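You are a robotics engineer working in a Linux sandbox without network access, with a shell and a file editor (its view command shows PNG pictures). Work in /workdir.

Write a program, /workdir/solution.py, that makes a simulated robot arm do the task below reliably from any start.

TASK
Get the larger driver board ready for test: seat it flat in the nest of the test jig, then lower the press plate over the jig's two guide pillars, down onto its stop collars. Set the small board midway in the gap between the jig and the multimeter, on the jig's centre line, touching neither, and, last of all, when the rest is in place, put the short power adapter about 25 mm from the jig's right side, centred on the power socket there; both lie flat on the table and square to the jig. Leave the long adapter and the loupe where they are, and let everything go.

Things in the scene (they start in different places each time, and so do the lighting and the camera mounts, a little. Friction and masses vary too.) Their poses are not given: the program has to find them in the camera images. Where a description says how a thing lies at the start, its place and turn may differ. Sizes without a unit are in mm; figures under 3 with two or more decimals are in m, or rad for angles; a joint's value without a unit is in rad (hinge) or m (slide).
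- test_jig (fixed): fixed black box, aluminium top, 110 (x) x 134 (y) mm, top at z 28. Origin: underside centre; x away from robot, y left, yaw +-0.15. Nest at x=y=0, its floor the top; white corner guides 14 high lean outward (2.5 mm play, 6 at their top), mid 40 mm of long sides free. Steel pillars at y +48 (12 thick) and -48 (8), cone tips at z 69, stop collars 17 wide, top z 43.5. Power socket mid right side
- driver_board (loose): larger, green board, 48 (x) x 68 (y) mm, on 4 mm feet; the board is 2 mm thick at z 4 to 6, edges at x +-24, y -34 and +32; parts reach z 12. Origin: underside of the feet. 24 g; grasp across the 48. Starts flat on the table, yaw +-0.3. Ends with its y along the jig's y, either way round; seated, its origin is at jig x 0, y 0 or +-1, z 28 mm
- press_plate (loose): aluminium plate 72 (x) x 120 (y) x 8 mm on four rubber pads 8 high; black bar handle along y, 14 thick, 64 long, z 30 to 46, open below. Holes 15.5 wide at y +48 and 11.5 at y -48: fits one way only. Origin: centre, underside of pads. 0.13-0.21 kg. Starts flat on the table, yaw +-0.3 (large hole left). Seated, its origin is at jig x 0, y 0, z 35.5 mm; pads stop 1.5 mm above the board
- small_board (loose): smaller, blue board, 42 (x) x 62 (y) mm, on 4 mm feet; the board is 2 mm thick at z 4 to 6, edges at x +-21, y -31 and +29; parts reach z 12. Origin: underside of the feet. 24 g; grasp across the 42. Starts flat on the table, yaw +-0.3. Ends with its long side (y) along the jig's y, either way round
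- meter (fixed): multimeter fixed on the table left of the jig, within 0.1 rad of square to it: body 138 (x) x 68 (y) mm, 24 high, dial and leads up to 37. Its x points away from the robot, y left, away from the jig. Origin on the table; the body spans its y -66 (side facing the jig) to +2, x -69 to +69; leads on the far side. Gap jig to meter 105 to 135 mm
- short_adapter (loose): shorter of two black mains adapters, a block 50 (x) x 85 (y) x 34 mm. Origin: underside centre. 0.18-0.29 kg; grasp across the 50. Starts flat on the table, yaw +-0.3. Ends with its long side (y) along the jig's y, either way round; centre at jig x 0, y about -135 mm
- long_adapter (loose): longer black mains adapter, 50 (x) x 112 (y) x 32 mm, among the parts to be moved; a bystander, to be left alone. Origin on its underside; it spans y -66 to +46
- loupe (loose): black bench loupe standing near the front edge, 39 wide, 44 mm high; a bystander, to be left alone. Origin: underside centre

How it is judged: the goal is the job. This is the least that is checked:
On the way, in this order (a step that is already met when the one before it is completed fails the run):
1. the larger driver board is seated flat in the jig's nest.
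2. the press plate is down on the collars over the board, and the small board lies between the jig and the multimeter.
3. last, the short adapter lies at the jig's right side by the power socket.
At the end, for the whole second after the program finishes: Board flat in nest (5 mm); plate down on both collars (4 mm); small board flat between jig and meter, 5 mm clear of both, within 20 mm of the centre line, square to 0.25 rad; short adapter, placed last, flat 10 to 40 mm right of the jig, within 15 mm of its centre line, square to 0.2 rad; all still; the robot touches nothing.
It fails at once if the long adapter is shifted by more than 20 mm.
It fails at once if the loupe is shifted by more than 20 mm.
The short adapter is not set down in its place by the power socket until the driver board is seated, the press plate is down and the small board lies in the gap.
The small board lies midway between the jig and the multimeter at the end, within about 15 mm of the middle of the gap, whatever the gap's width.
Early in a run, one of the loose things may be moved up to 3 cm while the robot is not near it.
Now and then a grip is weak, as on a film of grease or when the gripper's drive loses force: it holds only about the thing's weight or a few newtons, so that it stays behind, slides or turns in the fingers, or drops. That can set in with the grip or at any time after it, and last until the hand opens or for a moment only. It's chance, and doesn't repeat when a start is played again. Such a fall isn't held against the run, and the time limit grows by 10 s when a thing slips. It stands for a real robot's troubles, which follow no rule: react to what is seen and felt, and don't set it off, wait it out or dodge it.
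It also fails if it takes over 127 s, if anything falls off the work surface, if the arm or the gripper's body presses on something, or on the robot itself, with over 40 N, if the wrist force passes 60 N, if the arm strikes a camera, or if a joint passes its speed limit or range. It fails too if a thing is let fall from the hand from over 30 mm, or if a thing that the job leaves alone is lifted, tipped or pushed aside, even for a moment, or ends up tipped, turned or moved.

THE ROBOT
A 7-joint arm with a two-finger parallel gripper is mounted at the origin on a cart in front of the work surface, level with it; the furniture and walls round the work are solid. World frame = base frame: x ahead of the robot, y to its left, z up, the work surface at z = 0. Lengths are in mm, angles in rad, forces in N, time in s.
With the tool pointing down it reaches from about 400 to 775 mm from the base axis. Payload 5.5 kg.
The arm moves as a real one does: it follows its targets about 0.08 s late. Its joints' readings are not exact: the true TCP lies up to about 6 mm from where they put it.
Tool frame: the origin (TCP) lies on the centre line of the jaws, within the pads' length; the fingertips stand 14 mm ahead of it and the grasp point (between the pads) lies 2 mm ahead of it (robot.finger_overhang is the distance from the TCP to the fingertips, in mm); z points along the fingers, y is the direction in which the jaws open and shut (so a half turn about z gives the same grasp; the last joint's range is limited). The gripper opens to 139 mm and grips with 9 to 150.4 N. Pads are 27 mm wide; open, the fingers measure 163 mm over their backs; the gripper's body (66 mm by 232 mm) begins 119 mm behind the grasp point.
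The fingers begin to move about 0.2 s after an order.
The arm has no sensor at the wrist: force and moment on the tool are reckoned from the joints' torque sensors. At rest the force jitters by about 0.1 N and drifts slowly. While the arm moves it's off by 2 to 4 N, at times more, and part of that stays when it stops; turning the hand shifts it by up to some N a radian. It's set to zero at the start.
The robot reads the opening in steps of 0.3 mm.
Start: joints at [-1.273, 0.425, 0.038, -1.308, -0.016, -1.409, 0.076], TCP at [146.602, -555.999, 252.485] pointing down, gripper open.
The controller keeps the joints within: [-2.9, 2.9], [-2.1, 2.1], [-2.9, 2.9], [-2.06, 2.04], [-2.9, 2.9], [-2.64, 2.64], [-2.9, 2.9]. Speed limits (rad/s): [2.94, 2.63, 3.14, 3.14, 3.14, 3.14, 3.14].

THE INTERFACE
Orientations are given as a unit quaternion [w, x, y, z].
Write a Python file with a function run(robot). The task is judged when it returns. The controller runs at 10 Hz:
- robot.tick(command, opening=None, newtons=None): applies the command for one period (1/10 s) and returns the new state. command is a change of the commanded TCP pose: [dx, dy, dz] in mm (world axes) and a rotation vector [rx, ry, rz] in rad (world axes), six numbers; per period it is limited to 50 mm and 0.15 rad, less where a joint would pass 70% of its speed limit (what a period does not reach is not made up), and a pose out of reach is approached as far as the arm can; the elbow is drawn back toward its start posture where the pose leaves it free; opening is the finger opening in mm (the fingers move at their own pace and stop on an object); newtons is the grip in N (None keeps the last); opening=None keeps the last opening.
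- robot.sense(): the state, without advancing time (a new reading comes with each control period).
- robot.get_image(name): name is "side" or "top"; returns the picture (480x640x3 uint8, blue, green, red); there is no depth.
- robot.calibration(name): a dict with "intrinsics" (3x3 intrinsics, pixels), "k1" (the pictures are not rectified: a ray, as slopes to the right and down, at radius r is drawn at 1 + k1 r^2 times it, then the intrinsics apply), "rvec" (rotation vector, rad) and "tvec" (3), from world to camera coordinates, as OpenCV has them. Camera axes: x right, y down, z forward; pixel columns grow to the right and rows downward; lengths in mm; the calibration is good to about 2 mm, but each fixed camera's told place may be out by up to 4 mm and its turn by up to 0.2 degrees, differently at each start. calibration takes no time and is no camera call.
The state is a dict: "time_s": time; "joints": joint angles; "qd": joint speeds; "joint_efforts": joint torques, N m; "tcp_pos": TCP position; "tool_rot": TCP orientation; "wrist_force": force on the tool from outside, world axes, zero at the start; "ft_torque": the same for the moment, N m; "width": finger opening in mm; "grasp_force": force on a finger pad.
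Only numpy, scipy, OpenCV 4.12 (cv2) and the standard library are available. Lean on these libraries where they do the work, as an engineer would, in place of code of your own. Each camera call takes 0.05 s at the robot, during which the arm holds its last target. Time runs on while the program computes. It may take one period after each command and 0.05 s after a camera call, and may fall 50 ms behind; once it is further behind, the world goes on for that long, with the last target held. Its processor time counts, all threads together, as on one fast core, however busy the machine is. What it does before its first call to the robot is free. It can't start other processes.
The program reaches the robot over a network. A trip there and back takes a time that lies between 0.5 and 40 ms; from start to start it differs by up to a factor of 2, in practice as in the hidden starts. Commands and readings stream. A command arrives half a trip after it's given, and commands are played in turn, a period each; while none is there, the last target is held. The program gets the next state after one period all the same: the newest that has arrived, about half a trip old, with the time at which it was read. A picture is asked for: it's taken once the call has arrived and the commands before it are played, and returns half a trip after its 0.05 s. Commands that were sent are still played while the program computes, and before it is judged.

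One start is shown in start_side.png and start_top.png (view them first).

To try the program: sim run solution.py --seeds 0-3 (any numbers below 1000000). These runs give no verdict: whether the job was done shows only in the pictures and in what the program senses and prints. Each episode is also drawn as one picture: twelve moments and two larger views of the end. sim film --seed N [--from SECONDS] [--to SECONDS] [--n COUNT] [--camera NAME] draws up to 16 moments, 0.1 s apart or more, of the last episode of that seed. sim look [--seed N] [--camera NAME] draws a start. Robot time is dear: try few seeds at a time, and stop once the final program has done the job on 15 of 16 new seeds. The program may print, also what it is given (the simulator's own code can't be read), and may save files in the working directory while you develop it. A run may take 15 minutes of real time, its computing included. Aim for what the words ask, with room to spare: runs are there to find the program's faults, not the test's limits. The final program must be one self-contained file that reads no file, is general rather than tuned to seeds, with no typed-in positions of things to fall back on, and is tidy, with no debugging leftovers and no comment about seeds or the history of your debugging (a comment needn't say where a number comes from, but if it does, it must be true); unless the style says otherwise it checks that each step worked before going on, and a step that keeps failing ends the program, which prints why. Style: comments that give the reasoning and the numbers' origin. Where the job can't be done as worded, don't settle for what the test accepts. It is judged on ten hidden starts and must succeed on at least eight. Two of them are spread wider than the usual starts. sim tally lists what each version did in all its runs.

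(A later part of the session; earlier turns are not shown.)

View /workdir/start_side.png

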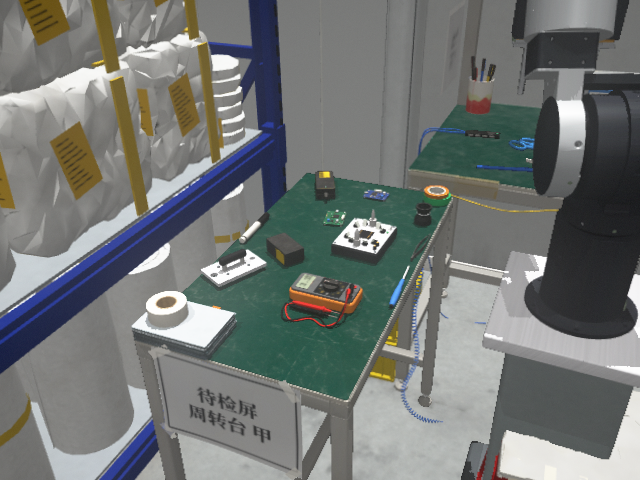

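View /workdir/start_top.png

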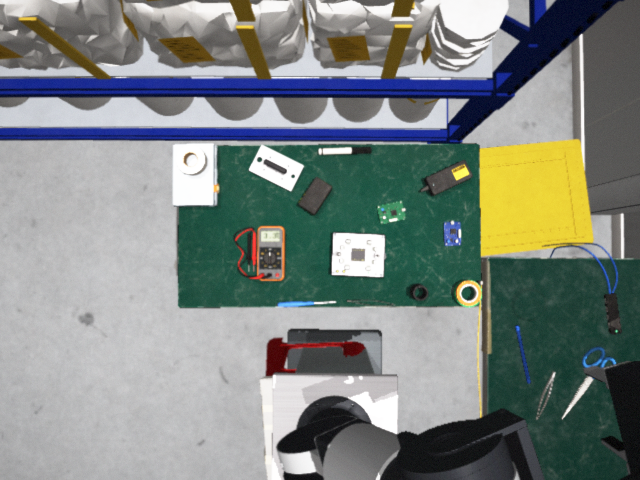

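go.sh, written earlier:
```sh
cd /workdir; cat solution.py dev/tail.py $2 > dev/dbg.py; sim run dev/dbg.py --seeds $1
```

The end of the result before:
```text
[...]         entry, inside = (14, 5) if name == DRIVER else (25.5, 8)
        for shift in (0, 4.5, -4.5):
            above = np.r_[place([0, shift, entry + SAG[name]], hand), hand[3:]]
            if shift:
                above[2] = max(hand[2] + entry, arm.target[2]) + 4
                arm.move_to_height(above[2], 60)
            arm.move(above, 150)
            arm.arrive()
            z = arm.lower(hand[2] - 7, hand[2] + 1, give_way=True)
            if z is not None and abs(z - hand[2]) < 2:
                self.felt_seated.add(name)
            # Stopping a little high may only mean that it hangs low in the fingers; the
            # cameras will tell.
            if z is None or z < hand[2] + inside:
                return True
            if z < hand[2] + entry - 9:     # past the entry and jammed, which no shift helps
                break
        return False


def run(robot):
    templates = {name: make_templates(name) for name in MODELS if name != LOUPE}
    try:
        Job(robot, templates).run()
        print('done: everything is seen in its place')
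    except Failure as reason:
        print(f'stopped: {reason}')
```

```bash
cd /workdir && for s in 2011; do sim film --seed $s --from 0 --to 0.1 --n 1 --camera top; sim film --seed $s --from 67 --to 79.5 --n 2 --camera top; sim film --seed $s --from 67 --to 79.5 --n 2 --camera side; done; python3 -c "
import cv2,glob
for f in sorted(glob.glob('pics/part_*_2011.png')): print(f, cv2.imread(f).shape)"; ls /tmp/bash_jobs.$UID | tail -5; grep -l -E "2011|2003" /tmp/bash_jobs.$UID/*/stdout | tail
```

```text
picture: /workdir/pics/part_4_2011.png
picture: /workdir/pics/part_5_2011.png
picture: /workdir/pics/part_6_2011.png
pics/part_3_2011.png (675, 1200, 3)
pics/part_4_2011.png (450, 1200, 3)
pics/part_5_2011.png (450, 1200, 3)
pics/part_6_2011.png (450, 1200, 3)
f1fac50fdf48
/tmp/bash_jobs.1000/f1fac50fdf48/stdout
```

View /workdir/pics/part_5_2011.png

View /workdir/pics/part_6_2011.png

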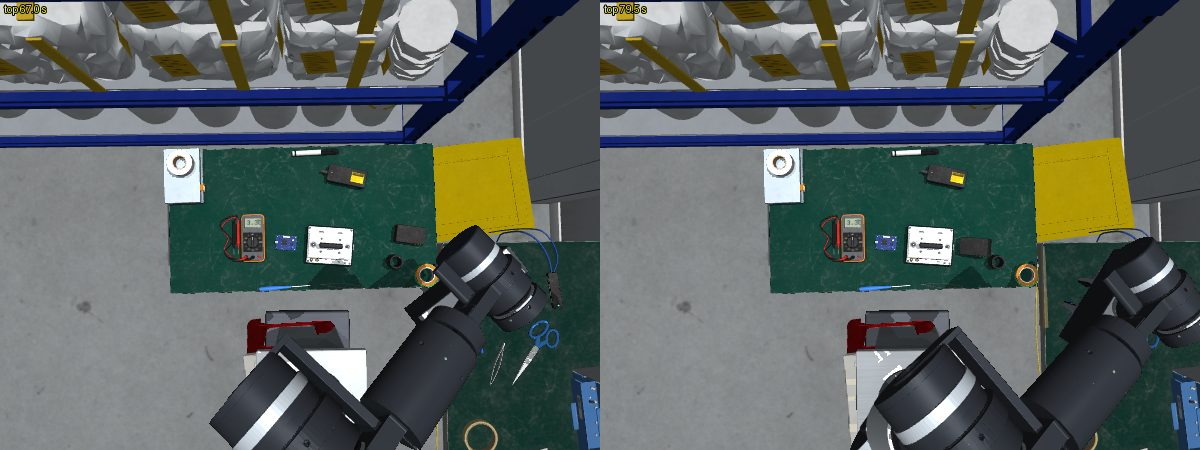

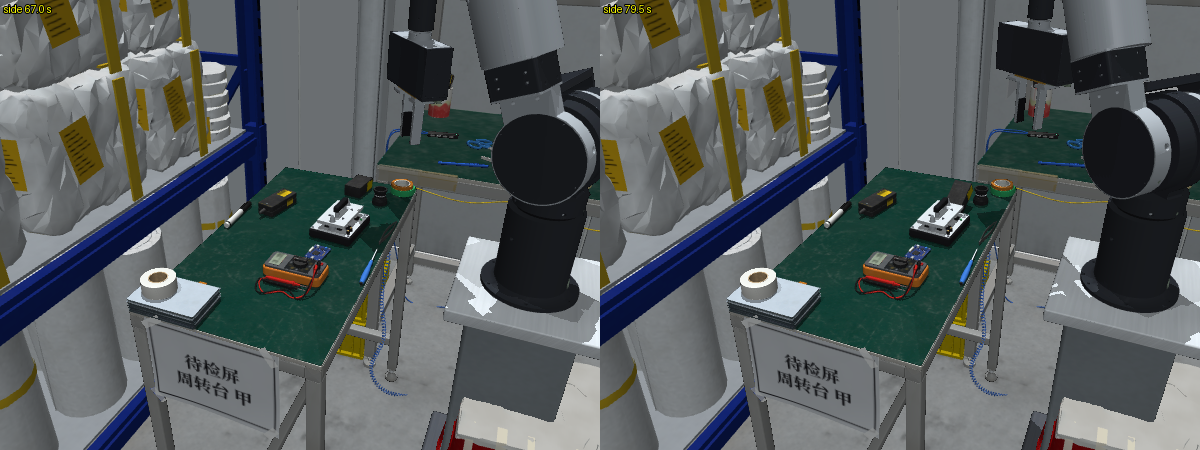

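```bash
cd /workdir && sim film --seed 2011 --from 0 --to 67 --n 2 --camera top && sim film --seed 2011 --from 73.2 --to 77.2 --n 16 --camera side && python3 -c "
import cv2,numpy as np
a=cv2.imread('pics/part_7_2011.png'); b=cv2.imread('pics/part_5_2011.png')
fr=[a[:,:600],a[:,600:],b[:,600:]]
t=[cv2.resize(np.clip(f[215:290,340:430].astype(float)*2,0,255).astype('uint8'),None,fx=6,fy=6,interpolation=cv2.INTER_CUBIC) for f in fr]
for x in t:
  for k in range(0,540,60): cv2.line(x,(k,0),(k,450),(0,255,255),1)
cv2.imwrite('dev/z.png',np.hstack(t))"; ls dev; cat dev/tail.py
```

View /workdir/dev/z.png

```text
picture: /workdir/pics/part_7_2011.png
picture: /workdir/pics/part_8_2011.png
cap.py
crop.py
dbg.py
ed.py
ends.py
exp1.py
final1.py
go.sh
inj1.py
inj2.py
inj3.py
inj4.py
ov.py
part1.py
peaks.py
rack.py
reach.py
show.py
stack.py
t1.py
t2.py
t3.py
t4.py
t5.py
t6.py
t7.py
t8.py
tail.py
v0.py
vis.py
z.png

# ---- development logging
import pickle, time
np.set_printoptions(precision=2,suppress=True,linewidth=220)
LOG=[];PICS=[];G={}
def now(): return '%6.1f'%G['r'].sense()['time_s']
def hook(cls,name,after):
    f=getattr(cls,name)
    def g(self,*a,**k):
        pre=G['job'].arm.target.copy() if hasattr(G.get('job'),'arm') else None
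        r=f(self,*a,**k); after(self,r,pre,*a); return r
    setattr(cls,name,g)
def _st(s,r,pre,*a):
    LOG.append(np.r_[s.state['time_s'],s.target,s.measured(),s.force,s.width,s.state['grasp_force'],s.state['joints']]);G['f'].write(LOG[-1].tobytes());G['f'].flush()
hook(Arm,"step",lambda *a: "f" in G and _st(*a))
def _look(s,r,pre,*a):
    PICS.append((s.top.picture.astype(np.uint8),s.side.picture.astype(np.uint8),{k:v.copy() for k,v in s.poses.items()},dict(a[0])))
    o=''
    for n in s.poses:
        p=s.poses[n];q=G.get(n)
        if q is not None and len(PICS)>2 and np.hypot(*(p-q)[:2])>(5 if n==LOUPE else 1.5):
            if n in a[0]: o+=' %s err %s yaw %.3f tilt %s mis %.2f'%(n,relative(p,a[0][n]),wrap(p[3]-a[0][n][3],math.pi),p[4:],Patch(s.top,n,p,{k:v for k,v in s.poses.items() if k!=n}).misfit(p))
            else: o+=' MOVED %s %s -> %s'%(n,q,p)
        G[n]=p.copy()
    print(now(),'look',o)
hook(Scene,'look',_look)
hook(Job,'feel_for_jig',lambda s,r,pre:print(now(),'offset',s.arm.offset,'jig',s.scene.poses[JIG][:2],'dyaw %.3f'%(s.scene.poses[JIG][3]-G['yaw'])))
hook(Scene,'__init__',lambda s,r,pre,*a:G.update(yaw=s.poses[JIG][3]))
hook(Job,'pick',lambda s,r,pre,n,g,y:print(now(),'pick',n,s.scene.poses[n][:4],'room %.1f turn %.1f along %.1f'%g[:3],'w %.1f'%s.arm.width,'dz %.1f'%s.arm.offset[2]))
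def _ins(s,r,pre,n,hand): print(now(),'insert',r,relative(s.arm.measured(),hand))
hook(Job,'insert',_ins)
_init=Job.__init__
def _i(s,r,t): _init(s,r,t);G['job']=s
Job.__init__=_i
_run=run
def run(robot):
    G['r']=robot;k=int(abs(robot.calibration('top')['tvec'][0])*1e6)%1000000;G['f']=open('/workdir/data/log_%d.bin'%k,'wb');print('log',k)
    try: _run(robot)
    finally:
        k=int(abs(robot.calibration('top')['tvec'][0])*1e6)%1000000
        pickle.dump((np.array(LOG),PICS,{n:robot.calibration(n) for n in('top','side')}),open('/workdir/data/run_%d.pkl'%k,'wb'))
```

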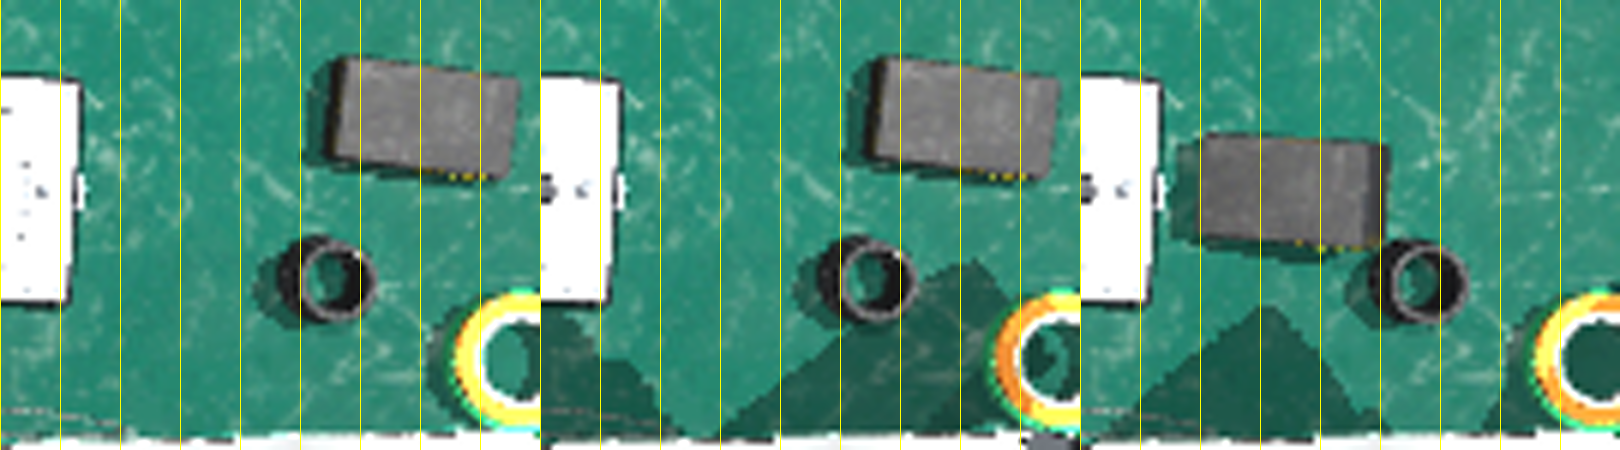

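View /workdir/pics/part_8_2011.png

```bash
cd /workdir && cat dev/go.sh dev/cap.py dev/ends.py dev/t8.py dev/inj4.py; ls data/look | head -5; ls data/look | wc -l; for t in 73.8 74.4 75.0 75.6; do sim film --seed 2011 --from $t --to $(python3 -c "print($t+0.3)") --n 2 --camera side; done
```

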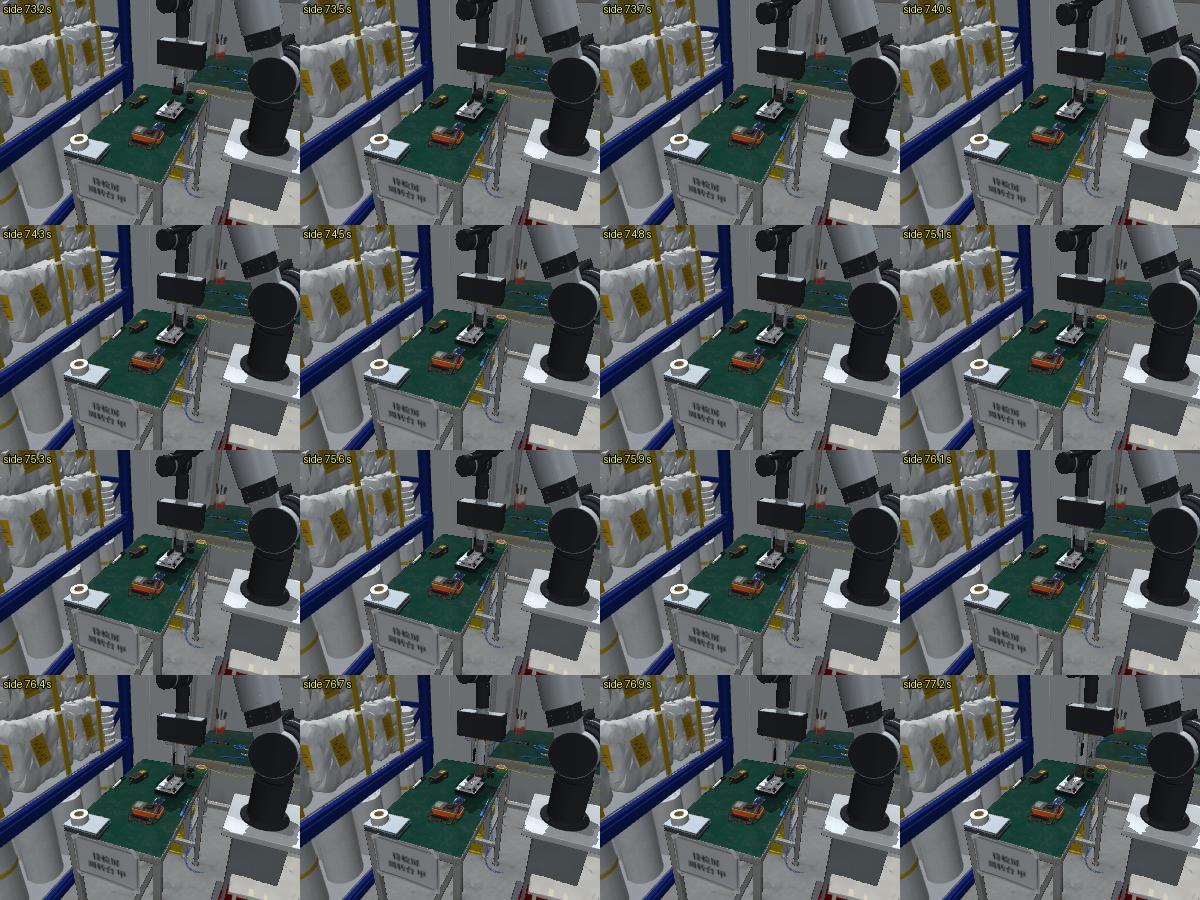

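```text
cd /workdir; cat solution.py dev/tail.py $2 > dev/dbg.py; sim run dev/dbg.py --seeds $1
import numpy as np, pickle, os, glob
def run(robot):
    d={'cal':{n:robot.calibration(n) for n in('top','side')},'st':robot.sense()}
    d['top']=[robot.get_image('top') for _ in range(4)]
    d['side']=[robot.get_image('side') for _ in range(4)]
    print(d['cal'],d['st'],robot.finger_overhang,[a for a in dir(robot) if not a.startswith('_')], os.getcwd())
    k=int(abs(d['cal']['top']['tvec'][0])*1e6)%1000000
    pickle.dump(d,open('/workdir/data/cap_%06d.pkl'%k,'wb'));print('saved',k)
import sys,glob,cv2,numpy as np,os
T=[]
for s in sys.argv[1:]:
    a=cv2.imread(max(glob.glob(f'pics/film_*_{s}.png'),key=os.path.getmtime))
    t=np.hstack([cv2.resize(a[810:995,160:480],(554,320),interpolation=cv2.INTER_CUBIC),cv2.resize(a[840:1030,800:1030],(388,320),interpolation=cv2.INTER_CUBIC)])
    t=np.clip(t*1.35,0,255).astype(np.uint8);cv2.putText(t,s,(5,25),0,.9,(0,255,255),2);T.append(t)
if len(T)%2: T.append(T[0]*0)
cv2.imwrite('/tmp/a.png',np.vstack([np.hstack(T[i:i+2]) for i in range(0,len(T),2)]))
exec(open('dev/t2.py').read().split("tiles=[]")[0])
row=[]
for s,r in cases():
    if s not in (204,117,123,162,132,113,165,191): continue
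    sc=Scene(r,T);p=sc.poses[SMALL if s==113 else PLATE];u=sc.top.project(p[:3]+[0,0,16]).astype(int)
    row.append(cv2.resize(r.i['top'][u[1]-32:u[1]+32,u[0]-32:u[0]+32],(448,448),interpolation=cv2.INTER_CUBIC))
cv2.imwrite('/tmp/a.png',np.vstack([np.hstack(row[:4]),np.hstack(row[4:])]))
_pick=Job.pick
def pick(self,name,grasp,yaw):
    old=GRASPS[name]
    if name in (SHORT,PLATE) and name not in G.setdefault('inj',[]):
        G['inj'].append(name);GRASPS[name]=(old[0],old[1]+(13 if name==PLATE else 17),*old[2:]);print('inject')
    _pick(self,name,grasp,yaw);GRASPS[name]=old
Job.pick=pick
100.png
101.png
102.png
103.png
104.png
120
picture: /workdir/pics/part_9_2011.png
picture: /workdir/pics/part_10_2011.png
picture: /workdir/pics/part_11_2011.png
picture: /workdir/pics/part_12_2011.png
```

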